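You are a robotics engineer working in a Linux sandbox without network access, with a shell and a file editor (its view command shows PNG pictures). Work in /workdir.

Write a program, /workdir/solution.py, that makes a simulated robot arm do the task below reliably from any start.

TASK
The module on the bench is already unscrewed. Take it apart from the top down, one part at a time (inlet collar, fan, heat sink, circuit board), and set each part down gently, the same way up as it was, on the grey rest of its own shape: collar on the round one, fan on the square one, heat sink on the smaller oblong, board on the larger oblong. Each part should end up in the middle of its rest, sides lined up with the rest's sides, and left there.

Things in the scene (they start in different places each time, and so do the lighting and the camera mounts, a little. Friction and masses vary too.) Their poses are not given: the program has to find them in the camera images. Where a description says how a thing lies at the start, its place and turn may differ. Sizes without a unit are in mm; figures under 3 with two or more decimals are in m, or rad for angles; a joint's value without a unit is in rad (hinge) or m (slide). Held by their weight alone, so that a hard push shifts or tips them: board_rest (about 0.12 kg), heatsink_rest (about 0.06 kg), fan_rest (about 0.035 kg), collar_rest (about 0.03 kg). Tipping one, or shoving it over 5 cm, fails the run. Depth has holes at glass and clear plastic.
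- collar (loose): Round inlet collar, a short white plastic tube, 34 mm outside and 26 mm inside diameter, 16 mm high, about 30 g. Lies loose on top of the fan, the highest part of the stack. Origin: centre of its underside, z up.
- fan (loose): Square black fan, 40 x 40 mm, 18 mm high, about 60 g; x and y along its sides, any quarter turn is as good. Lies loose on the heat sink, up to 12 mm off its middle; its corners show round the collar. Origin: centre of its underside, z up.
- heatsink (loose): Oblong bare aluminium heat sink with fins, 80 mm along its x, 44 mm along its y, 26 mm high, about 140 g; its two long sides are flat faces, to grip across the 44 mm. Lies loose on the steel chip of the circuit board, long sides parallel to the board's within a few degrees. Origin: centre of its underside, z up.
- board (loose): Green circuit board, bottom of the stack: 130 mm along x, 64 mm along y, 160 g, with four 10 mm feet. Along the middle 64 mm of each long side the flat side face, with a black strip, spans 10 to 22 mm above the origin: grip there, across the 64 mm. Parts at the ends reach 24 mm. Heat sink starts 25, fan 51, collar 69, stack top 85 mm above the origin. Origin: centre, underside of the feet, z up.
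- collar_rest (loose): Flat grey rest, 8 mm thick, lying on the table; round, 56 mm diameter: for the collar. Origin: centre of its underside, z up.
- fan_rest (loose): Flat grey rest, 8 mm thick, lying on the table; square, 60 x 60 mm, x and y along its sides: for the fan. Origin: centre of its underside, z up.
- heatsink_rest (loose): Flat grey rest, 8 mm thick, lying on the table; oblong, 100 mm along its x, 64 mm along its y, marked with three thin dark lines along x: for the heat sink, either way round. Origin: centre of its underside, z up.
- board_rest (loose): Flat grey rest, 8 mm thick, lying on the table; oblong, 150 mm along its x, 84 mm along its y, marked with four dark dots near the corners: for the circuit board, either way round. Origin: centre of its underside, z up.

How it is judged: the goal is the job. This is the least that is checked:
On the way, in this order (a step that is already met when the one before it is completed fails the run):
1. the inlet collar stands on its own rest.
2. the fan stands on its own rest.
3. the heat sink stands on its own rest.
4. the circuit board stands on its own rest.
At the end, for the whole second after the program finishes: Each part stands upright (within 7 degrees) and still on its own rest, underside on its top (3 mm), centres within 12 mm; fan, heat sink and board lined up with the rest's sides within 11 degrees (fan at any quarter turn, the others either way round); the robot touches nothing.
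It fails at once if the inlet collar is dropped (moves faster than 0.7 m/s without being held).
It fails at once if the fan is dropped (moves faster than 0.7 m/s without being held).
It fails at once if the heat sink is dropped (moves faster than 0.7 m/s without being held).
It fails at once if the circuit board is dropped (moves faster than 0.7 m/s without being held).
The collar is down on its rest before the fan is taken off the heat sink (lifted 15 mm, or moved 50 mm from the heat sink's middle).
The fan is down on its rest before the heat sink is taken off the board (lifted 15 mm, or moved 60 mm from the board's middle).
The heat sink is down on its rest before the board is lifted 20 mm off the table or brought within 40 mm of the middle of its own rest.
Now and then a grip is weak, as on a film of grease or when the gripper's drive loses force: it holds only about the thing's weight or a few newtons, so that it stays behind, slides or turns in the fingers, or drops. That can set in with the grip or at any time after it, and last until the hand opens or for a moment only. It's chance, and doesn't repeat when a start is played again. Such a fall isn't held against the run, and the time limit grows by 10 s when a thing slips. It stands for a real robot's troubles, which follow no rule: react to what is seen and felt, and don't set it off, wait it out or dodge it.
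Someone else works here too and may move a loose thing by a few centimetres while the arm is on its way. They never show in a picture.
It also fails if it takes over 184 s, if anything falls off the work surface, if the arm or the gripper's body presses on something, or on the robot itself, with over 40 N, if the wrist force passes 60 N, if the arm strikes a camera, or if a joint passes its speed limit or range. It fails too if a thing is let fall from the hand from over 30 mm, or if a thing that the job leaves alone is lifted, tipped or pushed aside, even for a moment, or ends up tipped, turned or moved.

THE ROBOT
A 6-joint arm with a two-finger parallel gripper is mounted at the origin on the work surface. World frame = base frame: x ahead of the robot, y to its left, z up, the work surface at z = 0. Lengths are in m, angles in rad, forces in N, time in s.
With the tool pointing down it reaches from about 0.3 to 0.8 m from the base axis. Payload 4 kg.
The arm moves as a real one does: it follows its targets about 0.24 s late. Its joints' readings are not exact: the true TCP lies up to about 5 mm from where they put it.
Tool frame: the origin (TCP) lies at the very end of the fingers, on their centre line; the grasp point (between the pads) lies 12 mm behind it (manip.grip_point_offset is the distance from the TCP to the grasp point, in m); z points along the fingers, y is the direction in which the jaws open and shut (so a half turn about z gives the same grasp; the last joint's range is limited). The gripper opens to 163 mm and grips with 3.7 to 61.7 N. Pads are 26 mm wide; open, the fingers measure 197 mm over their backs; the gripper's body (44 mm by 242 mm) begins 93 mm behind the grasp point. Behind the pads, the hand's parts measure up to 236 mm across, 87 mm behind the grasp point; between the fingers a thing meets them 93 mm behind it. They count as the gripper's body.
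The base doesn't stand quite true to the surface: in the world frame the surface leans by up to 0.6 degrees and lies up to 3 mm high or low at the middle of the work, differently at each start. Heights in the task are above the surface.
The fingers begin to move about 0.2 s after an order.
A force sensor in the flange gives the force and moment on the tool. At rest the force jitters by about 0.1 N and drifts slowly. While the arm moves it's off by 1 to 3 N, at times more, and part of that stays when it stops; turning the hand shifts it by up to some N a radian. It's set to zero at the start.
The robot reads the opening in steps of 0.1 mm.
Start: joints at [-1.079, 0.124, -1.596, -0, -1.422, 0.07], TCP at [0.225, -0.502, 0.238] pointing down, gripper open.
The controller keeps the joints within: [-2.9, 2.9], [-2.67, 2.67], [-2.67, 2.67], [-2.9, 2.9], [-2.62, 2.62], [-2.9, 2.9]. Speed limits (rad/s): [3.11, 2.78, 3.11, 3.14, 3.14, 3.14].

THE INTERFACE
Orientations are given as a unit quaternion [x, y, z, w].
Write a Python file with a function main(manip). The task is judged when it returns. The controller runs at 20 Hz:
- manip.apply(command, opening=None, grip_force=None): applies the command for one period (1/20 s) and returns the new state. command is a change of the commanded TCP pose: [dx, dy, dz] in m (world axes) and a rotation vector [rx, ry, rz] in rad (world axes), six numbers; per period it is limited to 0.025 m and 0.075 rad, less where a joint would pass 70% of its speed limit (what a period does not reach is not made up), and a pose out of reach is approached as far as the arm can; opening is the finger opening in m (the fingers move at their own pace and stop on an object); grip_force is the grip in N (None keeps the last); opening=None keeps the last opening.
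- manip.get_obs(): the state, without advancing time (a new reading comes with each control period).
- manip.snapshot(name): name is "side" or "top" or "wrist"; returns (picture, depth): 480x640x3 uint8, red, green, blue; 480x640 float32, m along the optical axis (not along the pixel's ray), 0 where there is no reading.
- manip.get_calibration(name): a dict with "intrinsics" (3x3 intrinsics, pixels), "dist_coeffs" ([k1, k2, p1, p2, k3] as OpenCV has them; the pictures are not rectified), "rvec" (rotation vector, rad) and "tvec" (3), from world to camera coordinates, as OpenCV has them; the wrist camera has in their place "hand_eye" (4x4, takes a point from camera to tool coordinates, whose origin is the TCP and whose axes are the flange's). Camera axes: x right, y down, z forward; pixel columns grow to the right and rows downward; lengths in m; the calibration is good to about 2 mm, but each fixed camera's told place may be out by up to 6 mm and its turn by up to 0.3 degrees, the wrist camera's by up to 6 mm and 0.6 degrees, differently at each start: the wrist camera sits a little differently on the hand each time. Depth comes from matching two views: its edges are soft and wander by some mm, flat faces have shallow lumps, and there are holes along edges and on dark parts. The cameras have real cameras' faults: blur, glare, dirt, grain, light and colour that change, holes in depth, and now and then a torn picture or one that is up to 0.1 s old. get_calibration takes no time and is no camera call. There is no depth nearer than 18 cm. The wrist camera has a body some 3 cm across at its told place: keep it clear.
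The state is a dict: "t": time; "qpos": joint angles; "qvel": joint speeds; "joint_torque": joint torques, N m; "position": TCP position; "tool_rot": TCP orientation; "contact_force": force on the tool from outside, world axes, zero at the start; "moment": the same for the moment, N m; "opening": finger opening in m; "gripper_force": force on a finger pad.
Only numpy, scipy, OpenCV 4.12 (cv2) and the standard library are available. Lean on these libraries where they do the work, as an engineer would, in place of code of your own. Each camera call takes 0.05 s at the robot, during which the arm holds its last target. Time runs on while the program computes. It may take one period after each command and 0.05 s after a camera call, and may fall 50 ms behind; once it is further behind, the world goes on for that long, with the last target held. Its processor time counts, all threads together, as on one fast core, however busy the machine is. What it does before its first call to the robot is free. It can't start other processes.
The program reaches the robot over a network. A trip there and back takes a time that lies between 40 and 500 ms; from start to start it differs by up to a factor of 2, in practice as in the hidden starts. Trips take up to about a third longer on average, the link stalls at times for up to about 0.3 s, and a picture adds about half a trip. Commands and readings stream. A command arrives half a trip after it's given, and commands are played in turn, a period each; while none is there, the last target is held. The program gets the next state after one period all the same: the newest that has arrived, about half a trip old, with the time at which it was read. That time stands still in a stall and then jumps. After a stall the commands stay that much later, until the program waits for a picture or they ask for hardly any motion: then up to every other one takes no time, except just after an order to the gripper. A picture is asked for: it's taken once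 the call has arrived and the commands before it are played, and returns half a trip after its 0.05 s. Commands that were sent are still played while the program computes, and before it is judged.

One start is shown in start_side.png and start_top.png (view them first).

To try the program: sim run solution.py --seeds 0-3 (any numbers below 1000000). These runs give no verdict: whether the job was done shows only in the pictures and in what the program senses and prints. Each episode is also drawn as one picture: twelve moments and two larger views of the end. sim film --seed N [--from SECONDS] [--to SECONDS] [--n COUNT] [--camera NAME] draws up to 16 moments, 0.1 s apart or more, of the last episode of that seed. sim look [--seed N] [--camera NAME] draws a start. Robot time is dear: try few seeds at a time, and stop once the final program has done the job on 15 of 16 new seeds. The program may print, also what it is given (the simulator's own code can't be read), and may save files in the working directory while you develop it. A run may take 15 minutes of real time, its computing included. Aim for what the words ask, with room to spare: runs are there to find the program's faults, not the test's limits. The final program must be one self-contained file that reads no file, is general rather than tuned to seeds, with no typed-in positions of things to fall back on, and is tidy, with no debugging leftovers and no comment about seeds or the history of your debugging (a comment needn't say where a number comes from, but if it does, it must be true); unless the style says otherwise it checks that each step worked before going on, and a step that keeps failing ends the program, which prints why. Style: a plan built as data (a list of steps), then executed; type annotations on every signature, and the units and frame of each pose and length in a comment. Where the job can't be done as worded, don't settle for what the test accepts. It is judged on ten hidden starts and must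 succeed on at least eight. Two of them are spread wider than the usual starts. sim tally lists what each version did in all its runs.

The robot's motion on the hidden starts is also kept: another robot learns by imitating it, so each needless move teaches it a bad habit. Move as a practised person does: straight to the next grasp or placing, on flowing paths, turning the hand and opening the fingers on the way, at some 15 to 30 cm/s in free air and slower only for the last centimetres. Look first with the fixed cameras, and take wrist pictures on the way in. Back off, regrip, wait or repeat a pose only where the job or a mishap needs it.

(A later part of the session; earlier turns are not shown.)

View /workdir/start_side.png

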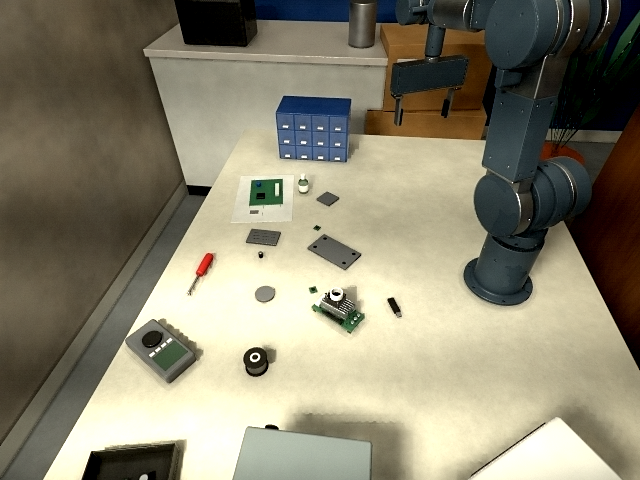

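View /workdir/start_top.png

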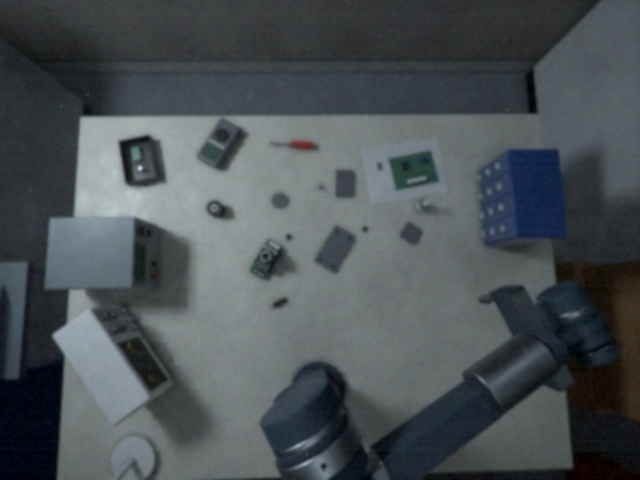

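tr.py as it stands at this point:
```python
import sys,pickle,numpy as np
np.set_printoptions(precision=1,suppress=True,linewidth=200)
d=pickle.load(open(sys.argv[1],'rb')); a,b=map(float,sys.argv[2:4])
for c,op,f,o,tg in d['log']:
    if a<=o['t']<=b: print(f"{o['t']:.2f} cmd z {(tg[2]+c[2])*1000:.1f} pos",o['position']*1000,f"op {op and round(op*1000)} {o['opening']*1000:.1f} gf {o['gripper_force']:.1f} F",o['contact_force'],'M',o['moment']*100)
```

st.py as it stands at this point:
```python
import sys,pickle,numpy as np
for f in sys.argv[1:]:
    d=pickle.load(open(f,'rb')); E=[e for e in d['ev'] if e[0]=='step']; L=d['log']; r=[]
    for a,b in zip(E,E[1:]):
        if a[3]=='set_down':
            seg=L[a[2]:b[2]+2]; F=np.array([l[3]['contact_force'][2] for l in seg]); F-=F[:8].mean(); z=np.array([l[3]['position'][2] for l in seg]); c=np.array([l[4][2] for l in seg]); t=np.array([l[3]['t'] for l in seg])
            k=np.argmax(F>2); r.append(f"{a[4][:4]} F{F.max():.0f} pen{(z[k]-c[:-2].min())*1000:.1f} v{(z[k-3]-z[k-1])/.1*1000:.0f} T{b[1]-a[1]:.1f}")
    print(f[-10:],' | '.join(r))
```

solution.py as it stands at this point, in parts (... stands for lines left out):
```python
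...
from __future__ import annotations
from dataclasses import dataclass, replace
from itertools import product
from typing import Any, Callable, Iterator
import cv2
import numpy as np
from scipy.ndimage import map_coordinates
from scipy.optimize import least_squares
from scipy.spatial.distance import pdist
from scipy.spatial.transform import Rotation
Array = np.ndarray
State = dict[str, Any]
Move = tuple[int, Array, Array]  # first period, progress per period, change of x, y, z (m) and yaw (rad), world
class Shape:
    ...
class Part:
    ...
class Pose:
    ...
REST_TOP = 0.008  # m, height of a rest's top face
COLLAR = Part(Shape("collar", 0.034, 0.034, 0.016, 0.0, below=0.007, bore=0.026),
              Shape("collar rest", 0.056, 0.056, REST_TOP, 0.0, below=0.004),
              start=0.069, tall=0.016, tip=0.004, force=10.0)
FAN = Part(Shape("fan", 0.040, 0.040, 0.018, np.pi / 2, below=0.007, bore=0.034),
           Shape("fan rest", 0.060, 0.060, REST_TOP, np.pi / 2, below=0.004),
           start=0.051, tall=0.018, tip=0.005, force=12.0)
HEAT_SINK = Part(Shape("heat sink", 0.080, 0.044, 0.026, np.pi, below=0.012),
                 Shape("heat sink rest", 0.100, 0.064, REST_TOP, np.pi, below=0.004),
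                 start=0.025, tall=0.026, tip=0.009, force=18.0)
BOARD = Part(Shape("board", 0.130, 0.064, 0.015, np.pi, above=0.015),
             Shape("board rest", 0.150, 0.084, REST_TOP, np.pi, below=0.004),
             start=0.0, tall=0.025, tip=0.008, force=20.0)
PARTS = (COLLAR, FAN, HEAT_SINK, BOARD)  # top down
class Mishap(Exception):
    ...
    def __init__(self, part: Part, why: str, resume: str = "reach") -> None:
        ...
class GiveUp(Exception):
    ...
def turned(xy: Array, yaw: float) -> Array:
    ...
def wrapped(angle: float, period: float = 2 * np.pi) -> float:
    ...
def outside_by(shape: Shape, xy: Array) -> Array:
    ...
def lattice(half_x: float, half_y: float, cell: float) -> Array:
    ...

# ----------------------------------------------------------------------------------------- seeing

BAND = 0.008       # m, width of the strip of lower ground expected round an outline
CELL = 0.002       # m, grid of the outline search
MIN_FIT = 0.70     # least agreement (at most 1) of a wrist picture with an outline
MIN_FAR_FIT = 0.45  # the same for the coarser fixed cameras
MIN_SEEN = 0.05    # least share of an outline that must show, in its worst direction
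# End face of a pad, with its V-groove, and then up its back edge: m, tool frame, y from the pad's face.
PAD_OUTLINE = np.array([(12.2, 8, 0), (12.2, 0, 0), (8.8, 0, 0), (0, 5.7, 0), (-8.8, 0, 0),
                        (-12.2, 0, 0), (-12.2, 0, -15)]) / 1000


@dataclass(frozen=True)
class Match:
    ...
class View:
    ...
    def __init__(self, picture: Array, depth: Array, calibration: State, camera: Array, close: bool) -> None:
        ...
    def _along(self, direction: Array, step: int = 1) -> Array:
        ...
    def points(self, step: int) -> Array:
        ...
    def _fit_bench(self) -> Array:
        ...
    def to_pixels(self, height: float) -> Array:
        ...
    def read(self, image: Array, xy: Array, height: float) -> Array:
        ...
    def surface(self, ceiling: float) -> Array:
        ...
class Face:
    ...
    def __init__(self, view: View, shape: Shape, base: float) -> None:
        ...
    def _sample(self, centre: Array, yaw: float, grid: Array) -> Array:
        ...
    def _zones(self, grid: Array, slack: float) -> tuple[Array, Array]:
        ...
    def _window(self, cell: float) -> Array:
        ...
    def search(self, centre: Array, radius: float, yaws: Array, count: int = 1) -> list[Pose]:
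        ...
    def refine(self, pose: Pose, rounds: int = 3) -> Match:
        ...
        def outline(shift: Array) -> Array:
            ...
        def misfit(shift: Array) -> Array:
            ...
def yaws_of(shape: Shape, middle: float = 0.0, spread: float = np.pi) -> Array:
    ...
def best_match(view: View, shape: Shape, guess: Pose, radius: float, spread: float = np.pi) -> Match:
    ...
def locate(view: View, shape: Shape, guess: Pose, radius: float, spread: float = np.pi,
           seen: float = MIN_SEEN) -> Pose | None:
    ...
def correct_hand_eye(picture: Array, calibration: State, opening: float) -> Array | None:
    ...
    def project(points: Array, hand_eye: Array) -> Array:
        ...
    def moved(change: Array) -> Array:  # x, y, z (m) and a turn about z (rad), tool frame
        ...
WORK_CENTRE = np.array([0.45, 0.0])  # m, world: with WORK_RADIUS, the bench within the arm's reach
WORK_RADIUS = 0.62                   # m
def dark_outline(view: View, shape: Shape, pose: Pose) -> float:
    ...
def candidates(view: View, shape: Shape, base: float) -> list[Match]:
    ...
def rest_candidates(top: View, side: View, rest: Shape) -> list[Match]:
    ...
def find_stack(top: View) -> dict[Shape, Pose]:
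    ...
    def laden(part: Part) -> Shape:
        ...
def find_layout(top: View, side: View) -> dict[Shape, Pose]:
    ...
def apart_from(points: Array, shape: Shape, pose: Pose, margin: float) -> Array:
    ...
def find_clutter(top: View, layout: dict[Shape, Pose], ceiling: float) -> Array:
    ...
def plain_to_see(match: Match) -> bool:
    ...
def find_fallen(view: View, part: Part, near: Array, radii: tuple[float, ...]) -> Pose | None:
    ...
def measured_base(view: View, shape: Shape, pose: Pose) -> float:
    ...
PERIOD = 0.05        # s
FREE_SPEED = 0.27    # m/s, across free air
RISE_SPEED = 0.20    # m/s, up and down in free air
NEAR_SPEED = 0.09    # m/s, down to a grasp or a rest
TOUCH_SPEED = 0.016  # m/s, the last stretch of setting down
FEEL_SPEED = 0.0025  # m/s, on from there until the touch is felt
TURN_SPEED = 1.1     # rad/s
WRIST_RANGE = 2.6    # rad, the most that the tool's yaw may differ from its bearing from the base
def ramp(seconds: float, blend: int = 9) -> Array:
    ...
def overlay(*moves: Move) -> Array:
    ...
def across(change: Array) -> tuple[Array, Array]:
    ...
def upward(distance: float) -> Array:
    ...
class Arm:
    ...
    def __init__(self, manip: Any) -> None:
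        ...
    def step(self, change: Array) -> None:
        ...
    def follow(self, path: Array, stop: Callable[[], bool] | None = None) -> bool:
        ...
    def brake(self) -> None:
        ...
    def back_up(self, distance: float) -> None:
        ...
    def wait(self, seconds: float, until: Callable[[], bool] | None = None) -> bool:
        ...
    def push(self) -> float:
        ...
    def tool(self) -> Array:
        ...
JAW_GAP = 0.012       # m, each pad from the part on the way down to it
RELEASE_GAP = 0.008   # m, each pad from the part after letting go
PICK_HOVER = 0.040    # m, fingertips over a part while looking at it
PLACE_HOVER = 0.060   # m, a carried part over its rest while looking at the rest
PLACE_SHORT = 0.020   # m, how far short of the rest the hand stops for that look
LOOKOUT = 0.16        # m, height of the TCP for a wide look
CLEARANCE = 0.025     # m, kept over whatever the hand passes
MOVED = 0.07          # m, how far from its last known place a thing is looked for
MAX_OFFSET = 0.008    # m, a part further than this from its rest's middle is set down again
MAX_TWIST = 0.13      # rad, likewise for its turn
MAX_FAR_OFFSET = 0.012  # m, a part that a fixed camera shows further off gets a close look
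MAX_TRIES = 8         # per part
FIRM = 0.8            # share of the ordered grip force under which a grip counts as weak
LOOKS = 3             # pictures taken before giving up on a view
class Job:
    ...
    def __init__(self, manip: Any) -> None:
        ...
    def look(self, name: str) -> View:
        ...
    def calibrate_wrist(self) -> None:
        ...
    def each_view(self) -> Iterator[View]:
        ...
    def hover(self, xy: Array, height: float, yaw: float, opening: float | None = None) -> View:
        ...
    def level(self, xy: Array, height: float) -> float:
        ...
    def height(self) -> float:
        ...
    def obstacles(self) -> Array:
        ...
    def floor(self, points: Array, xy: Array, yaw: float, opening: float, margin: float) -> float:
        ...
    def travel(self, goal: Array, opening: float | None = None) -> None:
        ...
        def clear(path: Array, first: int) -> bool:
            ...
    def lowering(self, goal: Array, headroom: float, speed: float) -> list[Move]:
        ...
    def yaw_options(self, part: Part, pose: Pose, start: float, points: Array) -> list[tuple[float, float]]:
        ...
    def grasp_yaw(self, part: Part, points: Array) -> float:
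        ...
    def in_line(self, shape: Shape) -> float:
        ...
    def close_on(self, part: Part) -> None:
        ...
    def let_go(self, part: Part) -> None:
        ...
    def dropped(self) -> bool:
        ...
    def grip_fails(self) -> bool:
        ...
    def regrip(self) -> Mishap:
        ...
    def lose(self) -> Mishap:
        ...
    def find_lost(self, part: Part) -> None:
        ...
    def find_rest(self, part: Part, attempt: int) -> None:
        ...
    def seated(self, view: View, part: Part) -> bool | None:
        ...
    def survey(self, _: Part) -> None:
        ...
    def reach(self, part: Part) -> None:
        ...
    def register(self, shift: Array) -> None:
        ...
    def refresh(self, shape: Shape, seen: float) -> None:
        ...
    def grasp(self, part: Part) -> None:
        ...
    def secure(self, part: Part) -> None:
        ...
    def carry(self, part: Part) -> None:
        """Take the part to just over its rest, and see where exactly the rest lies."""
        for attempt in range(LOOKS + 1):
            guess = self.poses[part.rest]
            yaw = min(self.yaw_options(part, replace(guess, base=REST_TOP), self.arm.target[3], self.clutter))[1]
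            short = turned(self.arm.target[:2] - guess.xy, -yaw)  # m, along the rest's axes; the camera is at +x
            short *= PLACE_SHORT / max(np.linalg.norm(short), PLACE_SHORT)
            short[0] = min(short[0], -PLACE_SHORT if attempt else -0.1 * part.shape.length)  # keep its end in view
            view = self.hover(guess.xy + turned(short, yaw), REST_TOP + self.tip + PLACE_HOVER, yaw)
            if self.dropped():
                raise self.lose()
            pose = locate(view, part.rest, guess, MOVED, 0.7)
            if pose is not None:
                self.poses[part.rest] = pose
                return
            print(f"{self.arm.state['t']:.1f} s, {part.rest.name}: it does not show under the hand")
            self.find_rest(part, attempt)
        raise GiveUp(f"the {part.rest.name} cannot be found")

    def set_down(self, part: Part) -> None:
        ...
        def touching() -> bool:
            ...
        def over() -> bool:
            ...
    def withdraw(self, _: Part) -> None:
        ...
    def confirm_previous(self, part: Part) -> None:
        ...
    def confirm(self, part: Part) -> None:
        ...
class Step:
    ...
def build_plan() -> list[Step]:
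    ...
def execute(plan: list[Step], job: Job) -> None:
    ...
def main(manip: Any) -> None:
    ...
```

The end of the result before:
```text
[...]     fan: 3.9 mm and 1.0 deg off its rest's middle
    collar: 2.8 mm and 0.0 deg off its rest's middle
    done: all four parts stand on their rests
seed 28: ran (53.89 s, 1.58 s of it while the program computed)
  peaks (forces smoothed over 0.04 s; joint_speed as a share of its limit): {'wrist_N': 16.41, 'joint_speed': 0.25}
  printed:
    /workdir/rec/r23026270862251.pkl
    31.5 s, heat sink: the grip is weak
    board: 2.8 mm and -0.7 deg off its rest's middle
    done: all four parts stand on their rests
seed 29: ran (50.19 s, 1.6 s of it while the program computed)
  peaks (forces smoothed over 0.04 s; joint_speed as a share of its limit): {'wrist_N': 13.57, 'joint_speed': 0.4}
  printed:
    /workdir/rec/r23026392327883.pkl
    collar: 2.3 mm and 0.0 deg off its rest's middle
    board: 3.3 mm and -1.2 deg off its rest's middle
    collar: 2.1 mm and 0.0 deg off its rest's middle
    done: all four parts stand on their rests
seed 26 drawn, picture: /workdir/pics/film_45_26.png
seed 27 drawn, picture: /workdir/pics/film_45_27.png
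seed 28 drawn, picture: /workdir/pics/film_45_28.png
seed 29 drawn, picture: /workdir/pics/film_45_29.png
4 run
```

```bash
cd /workdir; python3 tr.py rec/r22970192516343.pkl 18.2 23 | awk 'NR%5==0'; python3 st.py $(ls -t rec/*|head -8); cat > t5.py <<'E'
import glob,pickle,numpy as np,solution as S,collections
R=collections.defaultdict(list)
for f in sorted(glob.glob('rec/r2[23]*')):
    d=pickle.load(open(f,'rb')); yaw={}; ev=d['ev']; done=set()
    for i,e in enumerate(ev[:-1]):
        if e[0]=='step' and e[3]=='set_down': yaw[e[4]]=d['log'][min(e[2]+30,len(d['log'])-1)][4][3]; done.discard(e[4]); k=[x for x in ev[:i] if x[0]=='match'][-1]; yaw[e[4]+'r']=k
        if e[0]=='step' and e[3]=='confirm' and e[4] not in done and len(ev)>i+2:
            a,b=ev[i+1],ev[i+2]
            if a[0]==b[0]=='match' and a[4] and b[4] and b[3]==e[4] and b[10]>.8 and a[11]>.4:
                done.add(e[4]); R[e[4],f>'rec/r229'].append(S.turned(b[8]-a[8],-yaw[e[4]])*1000)
for k in sorted(R): v=np.array(R[k]); print(k,len(v),v.mean(0).round(1),v.std(0).round(1))
for f in sorted(glob.glob('rec/r2[23]*'))[-8:]:
    ev=pickle.load(open(f,'rb'))['ev']; print([(b[3][:4],round(b[10],2),round(b[11],2),int(1000*np.linalg.norm(b[8]-b[5]))) for a,b in zip(ev,ev[1:]) if a[0]=='step' and a[3]=='carry' and b[0]=='match'])
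E
python3 t5.py
```

```text
18.43 cmd z 80.4 pos [667.   62.3  55.3] op 0.0 39.9 gf 12.0 F [-0.6 -0.   8.1] M [-1.9 17.7 -0.3]
18.68 cmd z 78.4 pos [664.3  61.7  66.9] op 0.0 39.9 gf 12.0 F [-0.7  0.3 -1.2] M [ 0.2  0.  -0. ]
18.93 cmd z 76.1 pos [664.3  45.9  81.2] op 0.0 39.9 gf 12.0 F [0.3 1.1 0.2] M [ 5.5 -5.8 -0.2]
19.18 cmd z 74.1 pos [645.9  -4.9  78.4] op 0.0 40.0 gf 6.8 F [0.2 0.3 0.2] M [-0.5  0.6  0.1]
19.43 cmd z 73.7 pos [627.5 -65.6  76.9] op 0.0 39.9 gf 12.0 F [-1.2  0.2 -0.7] M [-2.4 -1.3 -1.1]
19.68 cmd z 73.7 pos [ 610.4 -119.3   75.1] op 0.0 39.9 gf 12.0 F [-1.  -0.2  0.2] M [-9.7  2.3 -1.5]
20.38 cmd z 70.8 pos [ 604.1 -140.1   74. ] op 0.0 39.9 gf 12.0 F [-0.2  0.6 -0.5] M [-0.4 -0.2 -0.5]
20.63 cmd z 53.2 pos [ 604.  -140.7   74. ] op 0.0 39.9 gf 12.0 F [-0.1  0.5 -0.3] M [-0.4 -0.5 -1. ]
20.88 cmd z 33.7 pos [ 602.  -148.6   70.6] op 0.0 39.9 gf 12.0 F [-1.   0.5  0.2] M [-1.3  0.1 -0.8]
21.13 cmd z 24.7 pos [ 598.1 -157.1   53.1] op 0.0 39.9 gf 12.0 F [-0.3 -0.2 -0.1] M [-2.3  1.1 -0.9]
21.38 cmd z 20.9 pos [ 596.9 -158.2   34.3] op 0.0 39.9 gf 12.0 F [ 0.3  0.3 -0.3] M [-0.6  1.  -0.4]
21.63 cmd z 17.0 pos [ 597.2 -158.6   26. ] op 0.0 39.9 gf 12.0 F [-0.6  0.4 -0.4] M [-1.2  0.1  0.1]
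21.88 cmd z 14.4 pos [ 597.3 -158.7   21.5] op 0.0 39.9 gf 12.0 F [-0.6  0.4  0.1] M [ 0.2 -0.  -0.5]
22.13 cmd z 14.8 pos [ 597.5 -158.8   17.9] op 0.0 39.9 gf 12.0 F [-1.3 -0.6  8.5] M [-4.7 27.   1.1]
22.38 cmd z 17.7 pos [ 597.9 -159.    17.4] op 56 39.9 gf 12.1 F [-5.   0.9 21.6] M [15.  93.1  1.1]
22.63 cmd z 17.7 pos [ 598.  -159.    17.2] op 56 39.9 gf 12.1 F [-4.8  1.5 24.2] M [ 34.3 101.3   0.8]
22.88 cmd z 18.7 pos [ 597.5 -158.9   16.7] op 56 55.1 gf 0.0 F [-0.2  0.5  0.5] M [-1.2  0.3 -0.7]
862251.pkl coll F14 pen2.1 v3 T3.4 | fan F17 pen2.1 v3 T3.4 | heat F13 pen2.1 v2 T3.9 | boar F11 pen2.4 v3 T3.2
885859.pkl coll F11 pen1.7 v3 T3.3 | fan F18 pen1.6 v3 T3.4 | heat F11 pen1.7 v3 T3.6 | boar F5 pen1.7 v3 T3.8
327883.pkl coll F9 pen2.1 v2 T3.6 | fan F3 pen1.1 v2 T4.7 | heat F15 pen2.1 v2 T3.7 | boar F10 pen2.3 v3 T3.2
019439.pkl coll F17 pen2.2 v3 T3.0 | fan F14 pen2.1 v3 T3.2 | heat F10 pen2.1 v3 T3.6 | boar F12 pen2.2 v2 T3.7
835341.pkl coll F14 pen1.6 v3 T3.1 | fan F2 pen31.4 v74 T0.8 | fan F9 pen3.8 v17 T2.5 | heat F2 pen46.3 v31 T1.2 | heat F13 pen1.4 v2 T4.4 | boar F35 pen3.7 v16 T2.8
516343.pkl coll F16 pen1.8 v6 T2.9 | fan F25 pen4.4 v17 T2.6 | heat F17 pen1.7 v3 T3.4 | boar F21 pen1.6 v3 T3.5
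916029.pkl coll F15 pen2.2 v3 T3.3 | fan F14 pen2.2 v3 T3.4 | heat F8 pen1.5 v2 T4.6 | boar F11 pen2.3 v3 T3.2
245574.pkl coll F15 pen2.1 v3 T2.9 | fan F9 pen2.0 v3 T3.4 | heat F15 pen2.0 v2 T3.6 | boar F4 pen1.9 v2 T3.2
('board', False) 18 [ 0.2 -0.8] [1.6 1.6]
('board', True) 8 [0.3 0.1] [1.9 1.9]
('collar', False) 13 [-0.   0.1] [1.2 1. ]
('collar', True) 5 [-0.4 -0.1] [1.6 1.2]
('fan', False) 9 [-0.6  0.4] [1.3 1.5]
('fan', True) 4 [0.4 0.4] [1.9 0.7]
('heat sink', False) 5 [-0.1  0.7] [1.1 1.6]
('heat sink', True) 1 [4.1 1.6] [0. 0.]
[('coll', 0.95, 0.38, 9), ('fan ', 0.96, 0.34, 4), ('heat', 0.93, 0.33, 1), ('boar', 0.89, 0.12, 0)]
[('coll', 0.97, 0.61, 38), ('fan ', 0.96, 0.34, 4), ('heat', 0.92, 0.3, 1), ('boar', 0.84, 0.07, 6)]
[('coll', 0.95, 0.34, 4), ('fan ', 0.96, 0.34, 1), ('heat', 0.92, 0.22, 1), ('boar', 0.87, 0.1, 3)]
[('coll', 0.95, 0.34, 3), ('fan ', 0.95, 0.37, 4), ('fan ', 0.96, 0.32, 1), ('heat', 0.92, 0.19, 4), ('heat', 0.91, 0.18, 1), ('boar', 0.86, 0.1, 5)]
[('coll', 0.95, 0.33, 4), ('fan ', 0.94, 0.37, 4), ('heat', 0.92, 0.32, 4), ('boar', 0.9, 0.26, 1)]
[('coll', 0.78, 0.13, 41), ('fan ', 0.95, 0.32, 2), ('heat', 0.93, 0.23, 4), ('boar', 0.83, 0.15, 8)]
[('coll', 0.95, 0.35, 1), ('fan ', 0.96, 0.38, 0), ('heat', 0.93, 0.33, 5), ('boar', 0.88, 0.1, 2)]
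[('coll', 0.96, 0.39, 7), ('fan ', 0.95, 0.35, 4), ('heat', 0.93, 0.25, 3), ('boar', 0.89, 0.12, 4)]
```

```bash
cd /workdir; sed -i 's/MIN_SEEN = 0.05 /MIN_SEEN = 0.04 /; s/-0.1 \* part.shape.length/-0.12 * part.shape.length/' solution.py; sed -n '1,/^# -* the job/p' solution.py; awk 'length>120{print FNR": "length}' solution.py; wc -l solution.py
```

```text
"""Take the module apart from the top down and set each part on its own rest.

Units: m, rad, N and s throughout. Frames: "world" is the robot's base frame, "tool" has its origin
at the TCP (z along the fingers, y across the jaws). A "height" is measured up from the bench, whose
plane is fitted in every picture. A "yaw" is a turn about world z; the tool always points down.
"""
from __future__ import annotations

from dataclasses import dataclass, replace
from itertools import product
from typing import Any, Callable, Iterator

import cv2
import numpy as np
from scipy.ndimage import map_coordinates
from scipy.optimize import least_squares
from scipy.spatial.distance import pdist
from scipy.spatial.transform import Rotation

Array = np.ndarray
State = dict[str, Any]
Move = tuple[int, Array, Array]  # first period, progress per period, change of x, y, z (m) and yaw (rad), world


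# ------------------------------------------------------------------------------------- the things

@dataclass(frozen=True)
class Shape:
    """An upright prism. Lengths in m, in the thing's own frame (origin: centre of its underside)."""
    name: str
    length: float          # along x
    width: float           # along y
    top: float             # height of the face whose outline is looked for
    symmetry: float        # rad, the smallest turn that changes nothing; 0 for a round thing
    below: float = 0.006   # depth readings down to this far under `top` belong to the face ...
    above: float = 0.006   # ... and so do those up to this far over it
    bore: float = 0.0      # diameter of a hole or recess in the middle of the face


@dataclass(frozen=True)
class Part:
    """A part, the rest it goes on and how it is gripped. Lengths in m, in the part's frame."""
    shape: Shape
    rest: Shape
    start: float           # height of its underside in the stack
    tall: float            # its highest point over its underside
    tip: float             # fingertips over its underside when gripped
    force: float           # N, grip


@dataclass(frozen=True)
class Pose:
    """Where a thing stands: centre xy (m, world), yaw (rad, world), underside height (m)."""
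    xy: Array
    yaw: float = 0.0
    base: float = 0.0


REST_TOP = 0.008  # m, height of a rest's top face
COLLAR = Part(Shape("collar", 0.034, 0.034, 0.016, 0.0, below=0.007, bore=0.026),
              Shape("collar rest", 0.056, 0.056, REST_TOP, 0.0, below=0.004),
              start=0.069, tall=0.016, tip=0.004, force=10.0)
FAN = Part(Shape("fan", 0.040, 0.040, 0.018, np.pi / 2, below=0.007, bore=0.034),
           Shape("fan rest", 0.060, 0.060, REST_TOP, np.pi / 2, below=0.004),
           start=0.051, tall=0.018, tip=0.005, force=12.0)
HEAT_SINK = Part(Shape("heat sink", 0.080, 0.044, 0.026, np.pi, below=0.012),
                 Shape("heat sink rest", 0.100, 0.064, REST_TOP, np.pi, below=0.004),
                 start=0.025, tall=0.026, tip=0.009, force=18.0)
BOARD = Part(Shape("board", 0.130, 0.064, 0.015, np.pi, above=0.015),
             Shape("board rest", 0.150, 0.084, REST_TOP, np.pi, below=0.004),
             start=0.0, tall=0.025, tip=0.008, force=20.0)
PARTS = (COLLAR, FAN, HEAT_SINK, BOARD)  # top down


class Mishap(Exception):
    """A step did not work; the plan goes on from the step `resume` of this part."""

    def __init__(self, part: Part, why: str, resume: str = "reach") -> None:
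        super().__init__(f"{part.shape.name}: {why}")
        self.part, self.resume = part, resume


class GiveUp(Exception):
    """The job cannot go on."""


def turned(xy: Array, yaw: float) -> Array:
    """Plane vectors (..., 2) turned by yaw (rad)."""
    c, s = np.cos(yaw), np.sin(yaw)
    return xy @ np.array([[c, s], [-s, c]])


def wrapped(angle: float, period: float = 2 * np.pi) -> float:
    """The equivalent angle (rad) nearest to zero; 0 if the period is 0 (any turn is as good)."""
    return (angle + period / 2) % period - period / 2 if period else 0.0


def outside_by(shape: Shape, xy: Array) -> Array:
    """Signed distance (m, negative inside) from the outline, for points in the shape's frame."""
    if not shape.symmetry:
        return np.hypot(xy[..., 0], xy[..., 1]) - shape.width / 2
    return np.maximum(np.abs(xy[..., 0]) - shape.length / 2, np.abs(xy[..., 1]) - shape.width / 2)


def lattice(half_x: float, half_y: float, cell: float) -> Array:
    """Points (rows along y, columns along x, 2) `cell` apart, centred on zero; all in m."""
    nx, ny = int(np.ceil(half_x / cell)), int(np.ceil(half_y / cell))
    return np.stack(np.meshgrid(np.arange(-nx, nx + 1), np.arange(-ny, ny + 1)), -1) * cell


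# ----------------------------------------------------------------------------------------- seeing

BAND = 0.008       # m, width of the strip of lower ground expected round an outline
CELL = 0.002       # m, grid of the outline search
MIN_FIT = 0.70     # least agreement (at most 1) of a wrist picture with an outline
MIN_FAR_FIT = 0.45  # the same for the coarser fixed cameras
MIN_SEEN = 0.04    # least share of an outline that must show, in its worst direction
# End face of a pad, with its V-groove, and then up its back edge: m, tool frame, y from the pad's face.
PAD_OUTLINE = np.array([(12.2, 8, 0), (12.2, 0, 0), (8.8, 0, 0), (0, 5.7, 0), (-8.8, 0, 0),
                        (-12.2, 0, 0), (-12.2, 0, -15)]) / 1000


@dataclass(frozen=True)
class Match:
    """An outline found in a picture."""
    pose: Pose
    fit: float    # agreement of what shows with the outline, -1 to 1
    seen: float   # share of the outline that shows, in the direction it pins down worst
    cover: float  # share of the face that is seen at the right height


class View:
    """A picture, and its depth as heights over the bench. `camera` (4x4) takes camera to world, in m."""

    def __init__(self, picture: Array, depth: Array, calibration: State, camera: Array, close: bool) -> None:
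        self.intrinsics = np.asarray(calibration["intrinsics"], float)
        self.camera = camera
        self.close = close  # from the wrist, as against a fixed camera
        self.min_fit = MIN_FIT if close else MIN_FAR_FIT
        self.grey = cv2.cvtColor(picture, cv2.COLOR_RGB2GRAY).astype(np.float32)
        if np.any(calibration["dist_coeffs"]):
            maps = cv2.initUndistortRectifyMap(self.intrinsics, calibration["dist_coeffs"], None,
                                               self.intrinsics, depth.shape[::-1], cv2.CV_32FC1)
            depth = cv2.remap(depth, *maps, cv2.INTER_NEAREST)
            self.grey = cv2.remap(self.grey, *maps, cv2.INTER_LINEAR)
        self.depth = np.where(depth > 0, depth, np.nan).astype(np.float32)
        self.rays = camera[:3, :3] @ np.linalg.inv(self.intrinsics)  # pixel to world, per m of depth
        self.bench = self._fit_bench()  # world z of the bench = bench . (x, y, 1)
        normal = np.array([-self.bench[0], -self.bench[1], 1.0])
        self.height = self._along(normal) - np.float32(self.bench[2])

    def _along(self, direction: Array, step: int = 1) -> Array:
        """Component (m) along a world direction of every step-th pixel's world point."""
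        a, b, c = (direction @ self.rays).astype(np.float32)
        rows, cols = (np.arange(0, n, step, dtype=np.float32) for n in self.depth.shape)
        origin = np.float32(direction @ self.camera[:3, 3])
        return self.depth[::step, ::step] * (a * cols + (b * rows + c)[:, None]) + origin

    def points(self, step: int) -> Array:
        """Every step-th pixel's point (rows, columns, 3), m, world; NaN without a reading."""
        return np.stack([self._along(axis, step) for axis in np.eye(3)], -1)

    def _fit_bench(self) -> Array:
        """The plane through the bench's points, trimming whatever stands on it."""
        points = self.points(6).reshape(-1, 3).astype(float)
        points = points[(np.abs(points[:, 2]) < 0.04) & (np.hypot(points[:, 0], points[:, 1]) < 1.0)]
        if len(points) < 200:
            raise ValueError("the bench does not show in the depth picture")
        basis = np.c_[points[:, :2], np.ones(len(points))]
        plane = np.array([0.0, 0.0, np.median(points[:, 2])])
        for tolerance in (0.012, 0.006, 0.004, 0.003, 0.002, 0.002):
            near = np.abs(basis @ plane - points[:, 2]) < tolerance * (1.0 if self.close else 1.6)
            plane = np.linalg.lstsq(basis[near], points[near, 2], rcond=None)[0]
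        return plane

    def to_pixels(self, height: float) -> Array:
        """Homography from world (x, y, 1) on the level `height` (m) over the bench to pixels."""
        level = np.array([[1, 0, 0], [0, 1, 0], self.bench + (0, 0, height), [0, 0, 1]])
        return self.intrinsics @ np.linalg.inv(self.camera)[:3] @ level

    def read(self, image: Array, xy: Array, height: float) -> Array:
        """An image's values where it shows world points xy (n, 2; m) at a height (m) over the bench."""
        cols, rows = cv2.perspectiveTransform(xy[None], self.to_pixels(height))[0].T
        return map_coordinates(image, [rows, cols], order=1, cval=np.nan)

    def surface(self, ceiling: float) -> Array:
        """Points (x, y in m, world; height in m) on what stands on the bench, under the robot's `ceiling` (m)."""
        robot = cv2.dilate((self.height > ceiling).astype(np.uint8), np.ones((9, 9), np.uint8)) > 0
        height = cv2.medianBlur(np.where(robot, 0, np.nan_to_num(self.height)), 5 if self.close else 3)[::2, ::2]
        points = np.dstack([self.points(2)[..., :2], height])
        return points[(height > 0.006) & np.isfinite(points[..., 0])]


class Face:
    """What a view says about a shape's top face lying at a given height.

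    A ray that ends on that level votes +1, one that passes on to lower ground votes -1, and one
    that is stopped higher up or has no reading votes 0.
    """

    def __init__(self, view: View, shape: Shape, base: float) -> None:
        self.shape, self.base = shape, base
        top = base + shape.top
        height = view.height
        if shape == HEAT_SINK.shape and view.close:  # bridge the gaps between the fins
            filled = np.nan_to_num(height, nan=-1.0)
            closed = cv2.morphologyEx(filled, cv2.MORPH_CLOSE, np.ones((7, 7), np.uint8))
            height = np.where(np.abs(closed - top) < shape.below, closed, height)
        below = shape.below if view.close else min(0.65 * shape.top, shape.top - 0.004)  # far depth smears
        votes = np.clip((height - np.float32(top - below)) / np.float32(0.002), -1, 1)
        self.votes = np.where(height < top + shape.above, votes, np.float32(0))
        self.homography = view.to_pixels(top - below / 2)
        self.bore = shape.bore if view.close else 0.0

    def _sample(self, centre: Array, yaw: float, grid: Array) -> Array:
        """The votes on a lattice (m) laid at `centre` (m, world) and turned by `yaw`."""
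        cell = grid[0, 1, 0] - grid[0, 0, 0]
        cells = np.eye(3)
        cells[:2, :2] = turned(np.eye(2), yaw).T * cell
        cells[:2, 2] = centre + turned(grid[0, 0], yaw)
        return cv2.warpPerspective(self.votes, self.homography @ cells, grid.shape[1::-1],
                                   flags=cv2.INTER_LINEAR | cv2.WARP_INVERSE_MAP)

    def _zones(self, grid: Array, slack: float) -> tuple[Array, Array]:
        """Masks of the face and of the band round it, leaving out `slack` (m) at the outline."""
        out = outside_by(self.shape, grid)
        face = (out < -slack) & (np.linalg.norm(grid, axis=-1) >= self.bore / 2)
        return face, (out > slack) & (out < BAND)

    def _window(self, cell: float) -> Array:
        """A lattice (m, shape's frame) covering the face and its band."""
        return lattice(self.shape.length / 2 + BAND, self.shape.width / 2 + BAND, cell)

    def search(self, centre: Array, radius: float, yaws: Array, count: int = 1) -> list[Pose]:
        """The best `count` distinct poses within `radius` (m) of `centre` (m, world)."""
        cell = CELL if radius < 0.1 else 2 * CELL
        window = self._window(cell)
        face, band = self._zones(window, 0.0)
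        face, band = face / face.sum(), band / band.sum()
        template = np.dstack([face - 2.5 * band, band - 2.5 * face]).astype(np.float32)  # votes for, against
        offsets = lattice(radius, radius, cell)
        grid = lattice(*(offsets[-1, -1] + window[-1, -1] - cell / 2), cell)
        distance = np.linalg.norm(offsets, axis=-1)
        penalty = np.where(distance > radius, 9.0, 0.02 * distance / radius).astype(np.float32)
        peaks = []
        for yaw in yaws:
            votes = self._sample(centre, yaw, grid)
            score = cv2.matchTemplate(np.maximum(np.dstack([votes, -votes]), 0), template, cv2.TM_CCORR) - penalty
            for _ in range(count):
                _, best, _, (col, row) = cv2.minMaxLoc(score)
                peaks.append((best, Pose(centre + turned(offsets[row, col], yaw), yaw, self.base)))
                cv2.circle(score, (col, row), int(self.shape.width / cell), -9.0, -1)
        poses: list[Pose] = []
        for _, pose in sorted(peaks, key=lambda peak: -peak[0]):
            if len(poses) < count and all(np.linalg.norm(pose.xy - p.xy) > self.shape.width for p in poses):
                poses.append(pose)
        return poses

    def refine(self, pose: Pose, rounds: int = 3) -> Match:
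        """Fit the outline to the votes, starting from a pose that is right to a few mm."""
        grid = self._window(CELL / 2)
        votes = self._sample(pose.xy, pose.yaw, grid)
        rim = np.abs(outside_by(self.shape, grid)) < BAND * 0.75
        rim &= np.linalg.norm(grid, axis=-1) >= self.bore / 2
        points, sign, weight = grid[rim], np.sign(votes[rim]), np.sqrt(np.abs(votes[rim]))
        lever = self.shape.length / 2  # m, turns the third unknown, a length, into a yaw

        def outline(shift: Array) -> Array:
            local = turned(points - shift[:2] * CELL, -shift[2] * CELL / lever)
            return -np.tanh(outside_by(self.shape, local) / 0.0015)

        def misfit(shift: Array) -> Array:
            return np.r_[weight * (outline(shift) - sign), 0.3 * shift]

        shift = least_squares(misfit, np.zeros(3), method="lm", xtol=0.01, ftol=1e-3, max_nfev=40).x
        pose = Pose(pose.xy + turned(shift[:2] * CELL, pose.yaw), pose.yaw + shift[2] * CELL / lever, self.base)
        if rounds > 1 and np.abs(shift).max() > 1.0:
            return self.refine(pose, rounds - 1)
        slopes = np.stack([outline(shift + 0.1 * axis) - outline(shift) for axis in np.eye(3)[:2]], -1)
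        slopes /= np.linalg.norm(slopes, axis=0) + 1e-9
        seen = np.linalg.eigvalsh((slopes * weight[:, None] ** 2).T @ slopes)[0]
        votes = self._sample(pose.xy, pose.yaw, grid)
        face, band = (votes[zone] for zone in self._zones(grid, 0.001))
        inside, outside = (zone.sum() / (np.abs(zone).sum() + 0.03 * zone.size) for zone in (face, band))
        return Match(pose, float(inside - outside) / 2, float(seen), float(np.mean(face > 0)))


def yaws_of(shape: Shape, middle: float = 0.0, spread: float = np.pi) -> Array:
    """Yaws (rad) to try for a shape, up to `spread` either side of `middle`."""
    if not shape.symmetry:
        return np.array([middle])
    step = np.pi / 18
    steps = int(np.ceil(min(spread, shape.symmetry / 2) / step))
    return middle + step * np.arange(-steps, steps + 1)


def best_match(view: View, shape: Shape, guess: Pose, radius: float, spread: float = np.pi) -> Match:
    """The best outline within `radius` (m) and `spread` (rad) of the guess, at the guess's height."""
    face = Face(view, shape, guess.base)
    return face.refine(face.search(guess.xy, radius, yaws_of(shape, guess.yaw, spread))[0])


def locate(view: View, shape: Shape, guess: Pose, radius: float, spread: float = np.pi,
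           seen: float = MIN_SEEN) -> Pose | None:
    """The thing's pose near the guess, or None if the view does not show it well enough."""
    match = best_match(view, shape, guess, radius, spread)
    return match.pose if match.fit > view.min_fit and match.seen > seen else None


def correct_hand_eye(picture: Array, calibration: State, opening: float) -> Array | None:
    """The wrist camera's pose (4x4, camera to tool, m) that puts the pads where it sees them, if plausible."""
    intrinsics, told = np.asarray(calibration["intrinsics"]), np.asarray(calibration["hand_eye"])
    grey = cv2.GaussianBlur(cv2.medianBlur(picture, 3).astype(np.float32).mean(2), (0, 0), 1.0)
    gradient = cv2.Sobel(grey, -1, 1, 0), cv2.Sobel(grey, -1, 0, 1)

    def project(points: Array, hand_eye: Array) -> Array:
        pixels = (points - hand_eye[:3, 3]) @ hand_eye[:3, :3] @ intrinsics.T
        return pixels[:, :2] / pixels[:, 2:]

    def moved(change: Array) -> Array:  # x, y, z (m) and a turn about z (rad), tool frame
        motion = np.eye(4)
        motion[:3, :3], motion[:3, 3] = Rotation.from_rotvec([0, 0, change[3]]).as_matrix(), change[:3]
        return motion @ told

    grooves, found = [], []
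    for side in (-1, 1):
        pad = (PAD_OUTLINE + (0, opening / 2, 0)) * (1, side, 1)
        corners = project(pad, told)
        edges = np.diff(corners, axis=0)
        samples = (corners[:-1, None] + np.linspace(0.1, 0.9, 8)[:, None] * edges[:, None]).reshape(-1, 2)
        outward = np.repeat(side * edges[:, ::-1] * (-1, 1), 8, axis=0)
        shift = np.zeros(2)  # px
        for reach, step in ((15, 1.0), (1, 0.125)):
            shifts = shift + lattice(reach, reach, step).reshape(-1, 2)
            cols, rows = (samples + shifts[:, None]).transpose(2, 0, 1)
            contrast = sum(map_coordinates(g, [rows, cols], order=1) @ n for g, n in zip(gradient, outward.T))
            shift = shifts[np.argmax(contrast)]
        grooves.append(pad[3])
        found.append(corners[3] + shift)
    change = least_squares(lambda c: (project(np.array(grooves), moved(c)) - found).ravel(),
                           np.zeros(4), x_scale=0.001).x
    return moved(change) if np.abs(change[:3]).max() < 0.011 and abs(change[3]) < 0.025 else None


WORK_CENTRE = np.array([0.45, 0.0])  # m, world: with WORK_RADIUS, the bench within the arm's reach
WORK_RADIUS = 0.62                   # m


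def dark_outline(view: View, shape: Shape, pose: Pose) -> float:
    """How much of an outline is darker inside than outside in the picture, from -1 (none) to 1 (all)."""
    angles = np.linspace(0, 2 * np.pi, 72, endpoint=False)
    spokes = np.c_[np.cos(angles), np.sin(angles)]
    if shape.symmetry:
        spokes /= np.abs(spokes).max(axis=1, keepdims=True)
    half = np.array([shape.length, shape.width]) / 2
    inner, outer = (view.read(view.grey, pose.xy + turned(spokes * (half + offset), pose.yaw), pose.base + shape.top)
                    for offset in (-0.004, 0.006))
    return 2 * float(np.mean(outer > 1.08 * inner)) - 1


def candidates(view: View, shape: Shape, base: float) -> list[Match]:
    """The likeliest few poses of a shape anywhere in reach, with its underside at a height (m)."""
    face = Face(view, shape, base)
    return [face.refine(pose) for pose in face.search(WORK_CENTRE, WORK_RADIUS, yaws_of(shape), count=4)
            if 0.25 < np.linalg.norm(pose.xy) < 0.87]


def rest_candidates(top: View, side: View, rest: Shape) -> list[Match]:
    """The likeliest poses of a rest, rated by its height and its darkness in both fixed cameras."""
    face = Face(side, rest, 0.0)
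    rated = []
    for match in candidates(top, rest, 0.0):
        again = face.refine(face.search(match.pose.xy, 0.02, np.array([match.pose.yaw]))[0])
        rating = np.mean([(m.fit * min(1.0, m.seen / 0.5), dark_outline(view, rest, m.pose))
                          for view, m in ((top, match), (side, again))])
        rated.append(replace(match, fit=float(rating) * min(1.0, match.cover / 0.7)))
    return rated


def find_stack(top: View) -> dict[Shape, Pose]:
    """The parts' poses to about 1 cm: three nested outlines, with nothing higher than the stack on them."""
    summit = COLLAR.start + COLLAR.tall + 0.010  # m, height
    high = top.surface(np.inf)
    high = high[high[:, 2] > summit]

    def laden(part: Part) -> Shape:
        return replace(part.shape, above=summit - part.start - part.shape.top)

    stacks = []
    for board in candidates(top, laden(BOARD), 0.005):  # sought a little high, so that no rest passes for it
        sink = best_match(top, laden(HEAT_SINK), replace(board.pose, base=HEAT_SINK.start), 0.02, 0.2)
        fan = best_match(top, laden(FAN), replace(board.pose, base=FAN.start), 0.035)
        if np.sum(np.linalg.norm(high[:, :2] - fan.pose.xy, axis=1) < 0.04) < 5:
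            stacks.append((np.mean([m.fit * min(1.0, m.cover / 0.7) for m in (board, sink, fan)]),
                           board.pose, sink.pose, fan.pose))
    if not stacks or max(stack[0] for stack in stacks) < MIN_FAR_FIT:
        raise ValueError("the module does not show in the top picture")
    _, *poses = max(stacks, key=lambda stack: stack[0])
    return {part.shape: replace(pose, base=part.start) for part, pose in zip(reversed(PARTS), (*poses, poses[-1]))}


def find_layout(top: View, side: View) -> dict[Shape, Pose]:
    """The poses of the stack's parts and of the rests, to about 1 cm."""
    layout = find_stack(top)
    board = layout[BOARD.shape]
    choices = [rests for rests in product(*(rest_candidates(top, side, part.rest) for part in PARTS))
               if pdist([board.xy, *(match.pose.xy for match in rests)]).min() > 0.05]
    rests = max(choices, key=lambda choice: sum(match.fit for match in choice), default=None)
    if rests is None or min(match.fit for match in rests) < 0.7 * MIN_FAR_FIT:
        raise ValueError("not all four rests show in the fixed cameras")
    return layout | {part.rest: match.pose for part, match in zip(PARTS, rests)}


def apart_from(points: Array, shape: Shape, pose: Pose, margin: float) -> Array:
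    """Those of the points (x, y in m, world; height) that lie over `margin` (m) outside a thing's outline."""
    return points[outside_by(shape, turned(points[:, :2] - pose.xy, -pose.yaw)) > margin]


def find_clutter(top: View, layout: dict[Shape, Pose], ceiling: float) -> Array:
    """Points (x, y in m, world; height in m) on the other things; the raised arm is over `ceiling` (m)."""
    points = top.surface(ceiling)
    reach = np.hypot(points[:, 0], points[:, 1])
    points = points[(points[:, 2] > 0.010) & (reach > 0.2) & (reach < 0.95) & (points[:, 0] > 0)]
    for shape, pose in layout.items():
        points = apart_from(points, shape, pose, 0.012 if shape == BOARD.shape else 0.003)
    return points


def plain_to_see(match: Match) -> bool:
    """Whether a part in a wrist picture shows well enough to be gripped."""
    return match.fit > MIN_FIT and match.fit + match.cover > 1.35 and match.seen > 0.15


def find_fallen(view: View, part: Part, near: Array, radii: tuple[float, ...]) -> Pose | None:
    """An upright part within the radii (m) of `near` (m, world), on the bench or on top of something."""
    bases = np.arange(0.0, max(part.start, REST_TOP) + 0.004, 0.004)  # m, heights
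    matches = [best_match(view, part.shape, Pose(near, 0.0, base), radius) for base, radius in product(bases, radii)]
    best = max(matches, key=lambda match: match.fit + match.cover)
    return best.pose if plain_to_see(best) else None


def measured_base(view: View, shape: Shape, pose: Pose) -> float:
    """The height (m) of a thing's underside, from the depth readings on its top face."""
    grid = lattice(shape.length / 2, shape.width / 2, CELL / 2)
    grid = grid[(outside_by(shape, grid) < 0) & (np.linalg.norm(grid, axis=-1) > shape.bore / 2)]
    top = pose.base + shape.top
    heights = view.read(view.height, pose.xy + turned(grid, pose.yaw), top)
    heights = heights[np.abs(heights - top) < 0.008]
    share = 25 if shape == BOARD.shape else 80  # the board's face is its lowest level, the others' their highest
    return max(0.0, float(np.percentile(heights, share)) - shape.top) if len(heights) > 30 else pose.base


# ----------------------------------------------------------------------------------------- moving

PERIOD = 0.05        # s
FREE_SPEED = 0.27    # m/s, across free air
RISE_SPEED = 0.20    # m/s, up and down in free air
NEAR_SPEED = 0.09    # m/s, down to a grasp or a rest
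TOUCH_SPEED = 0.016  # m/s, the last stretch of setting down
FEEL_SPEED = 0.0025  # m/s, on from there until the touch is felt
TURN_SPEED = 1.1     # rad/s
WRIST_RANGE = 2.6    # rad, the most that the tool's yaw may differ from its bearing from the base


def ramp(seconds: float, blend: int = 9) -> Array:
    """Progress from 0 to 1 per period: `seconds` at an even pace, eased over `blend` more periods."""
    pace = np.convolve(np.ones(max(1, int(np.ceil(seconds / PERIOD)))), np.hanning(blend + 2)[1:-1])
    return np.cumsum(pace) / pace.sum()


def overlay(*moves: Move) -> Array:
    """The sum of moves that overlap in time: an offset from the starting pose for each period."""
    periods = np.arange(max(first + len(progress) for first, progress, _ in moves))
    return sum(np.interp(periods - first, np.arange(len(progress)), progress, left=0.0)[:, None] * change
               for first, progress, change in moves)


def across(change: Array) -> tuple[Array, Array]:
    """The ramp and the level share of a change of pose (x, y, z in m and yaw in rad; world)."""
    seconds = max(np.linalg.norm(change[:2]) / FREE_SPEED, abs(change[3]) / TURN_SPEED)
    return ramp(seconds), change * (1, 1, 0, 1)


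def upward(distance: float) -> Array:
    """The change of pose for a vertical move (m)."""
    return np.array([0.0, 0.0, distance, 0.0])


class Arm:
    """The robot with its tool pointing down. Poses are (x, y, z in m, yaw in rad) of the TCP, world."""

    def __init__(self, manip: Any) -> None:
        self.manip = manip
        self.state: State = manip.get_obs()
        x_axis = Rotation.from_quat(self.state["tool_rot"]).as_matrix()[:, 0]
        self.target = np.r_[self.state["position"], np.arctan2(x_axis[1], x_axis[0])]
        self.pace = np.zeros(4)  # the last period's change of the target
        self.opening: float | None = None  # m, as ordered
        self.force: float | None = None    # N, as ordered

    def step(self, change: Array) -> None:
        """Move the target by `change` for one period."""
        self.state = self.manip.apply([*change[:3], 0.0, 0.0, change[3]], self.opening, self.force)
        self.target, self.pace = self.target + change, change

    def follow(self, path: Array, stop: Callable[[], bool] | None = None) -> bool:
        """Play offsets from the present target, a period each; False if `stop` cut it short."""
        for change in np.diff(path, axis=0, prepend=np.zeros((1, 4))):
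            self.step(change)
            if stop and stop():
                return False
        return True

    def brake(self) -> None:
        """Run out smoothly from a move that was cut short."""
        self.follow(np.cumsum(np.linspace(0.8, 0.0, 5)[:, None] * self.pace, axis=0))

    def back_up(self, distance: float) -> None:
        """Go straight up by `distance` (m) at once."""
        self.follow(overlay((0, ramp(distance / RISE_SPEED, 3), upward(distance))))

    def wait(self, seconds: float, until: Callable[[], bool] | None = None) -> bool:
        """Hold the pose for at most `seconds`; True if `until` came about."""
        if until and until():
            return True
        return not self.follow(np.zeros((round(seconds / PERIOD), 4)), until)

    def push(self) -> float:
        """Upward force on the tool (N, world), with the sensor's slowly changing offset."""
        return float(self.state["contact_force"][2])

    def tool(self) -> Array:
        """The measured tool pose (4x4, tool to world, m)."""
        pose = np.eye(4)
        pose[:3, :3], pose[:3, 3] = Rotation.from_quat(self.state["tool_rot"]).as_matrix(), self.state["position"]
        return pose


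# ---------------------------------------------------------------------------------------- the job
1031 solution.py
```

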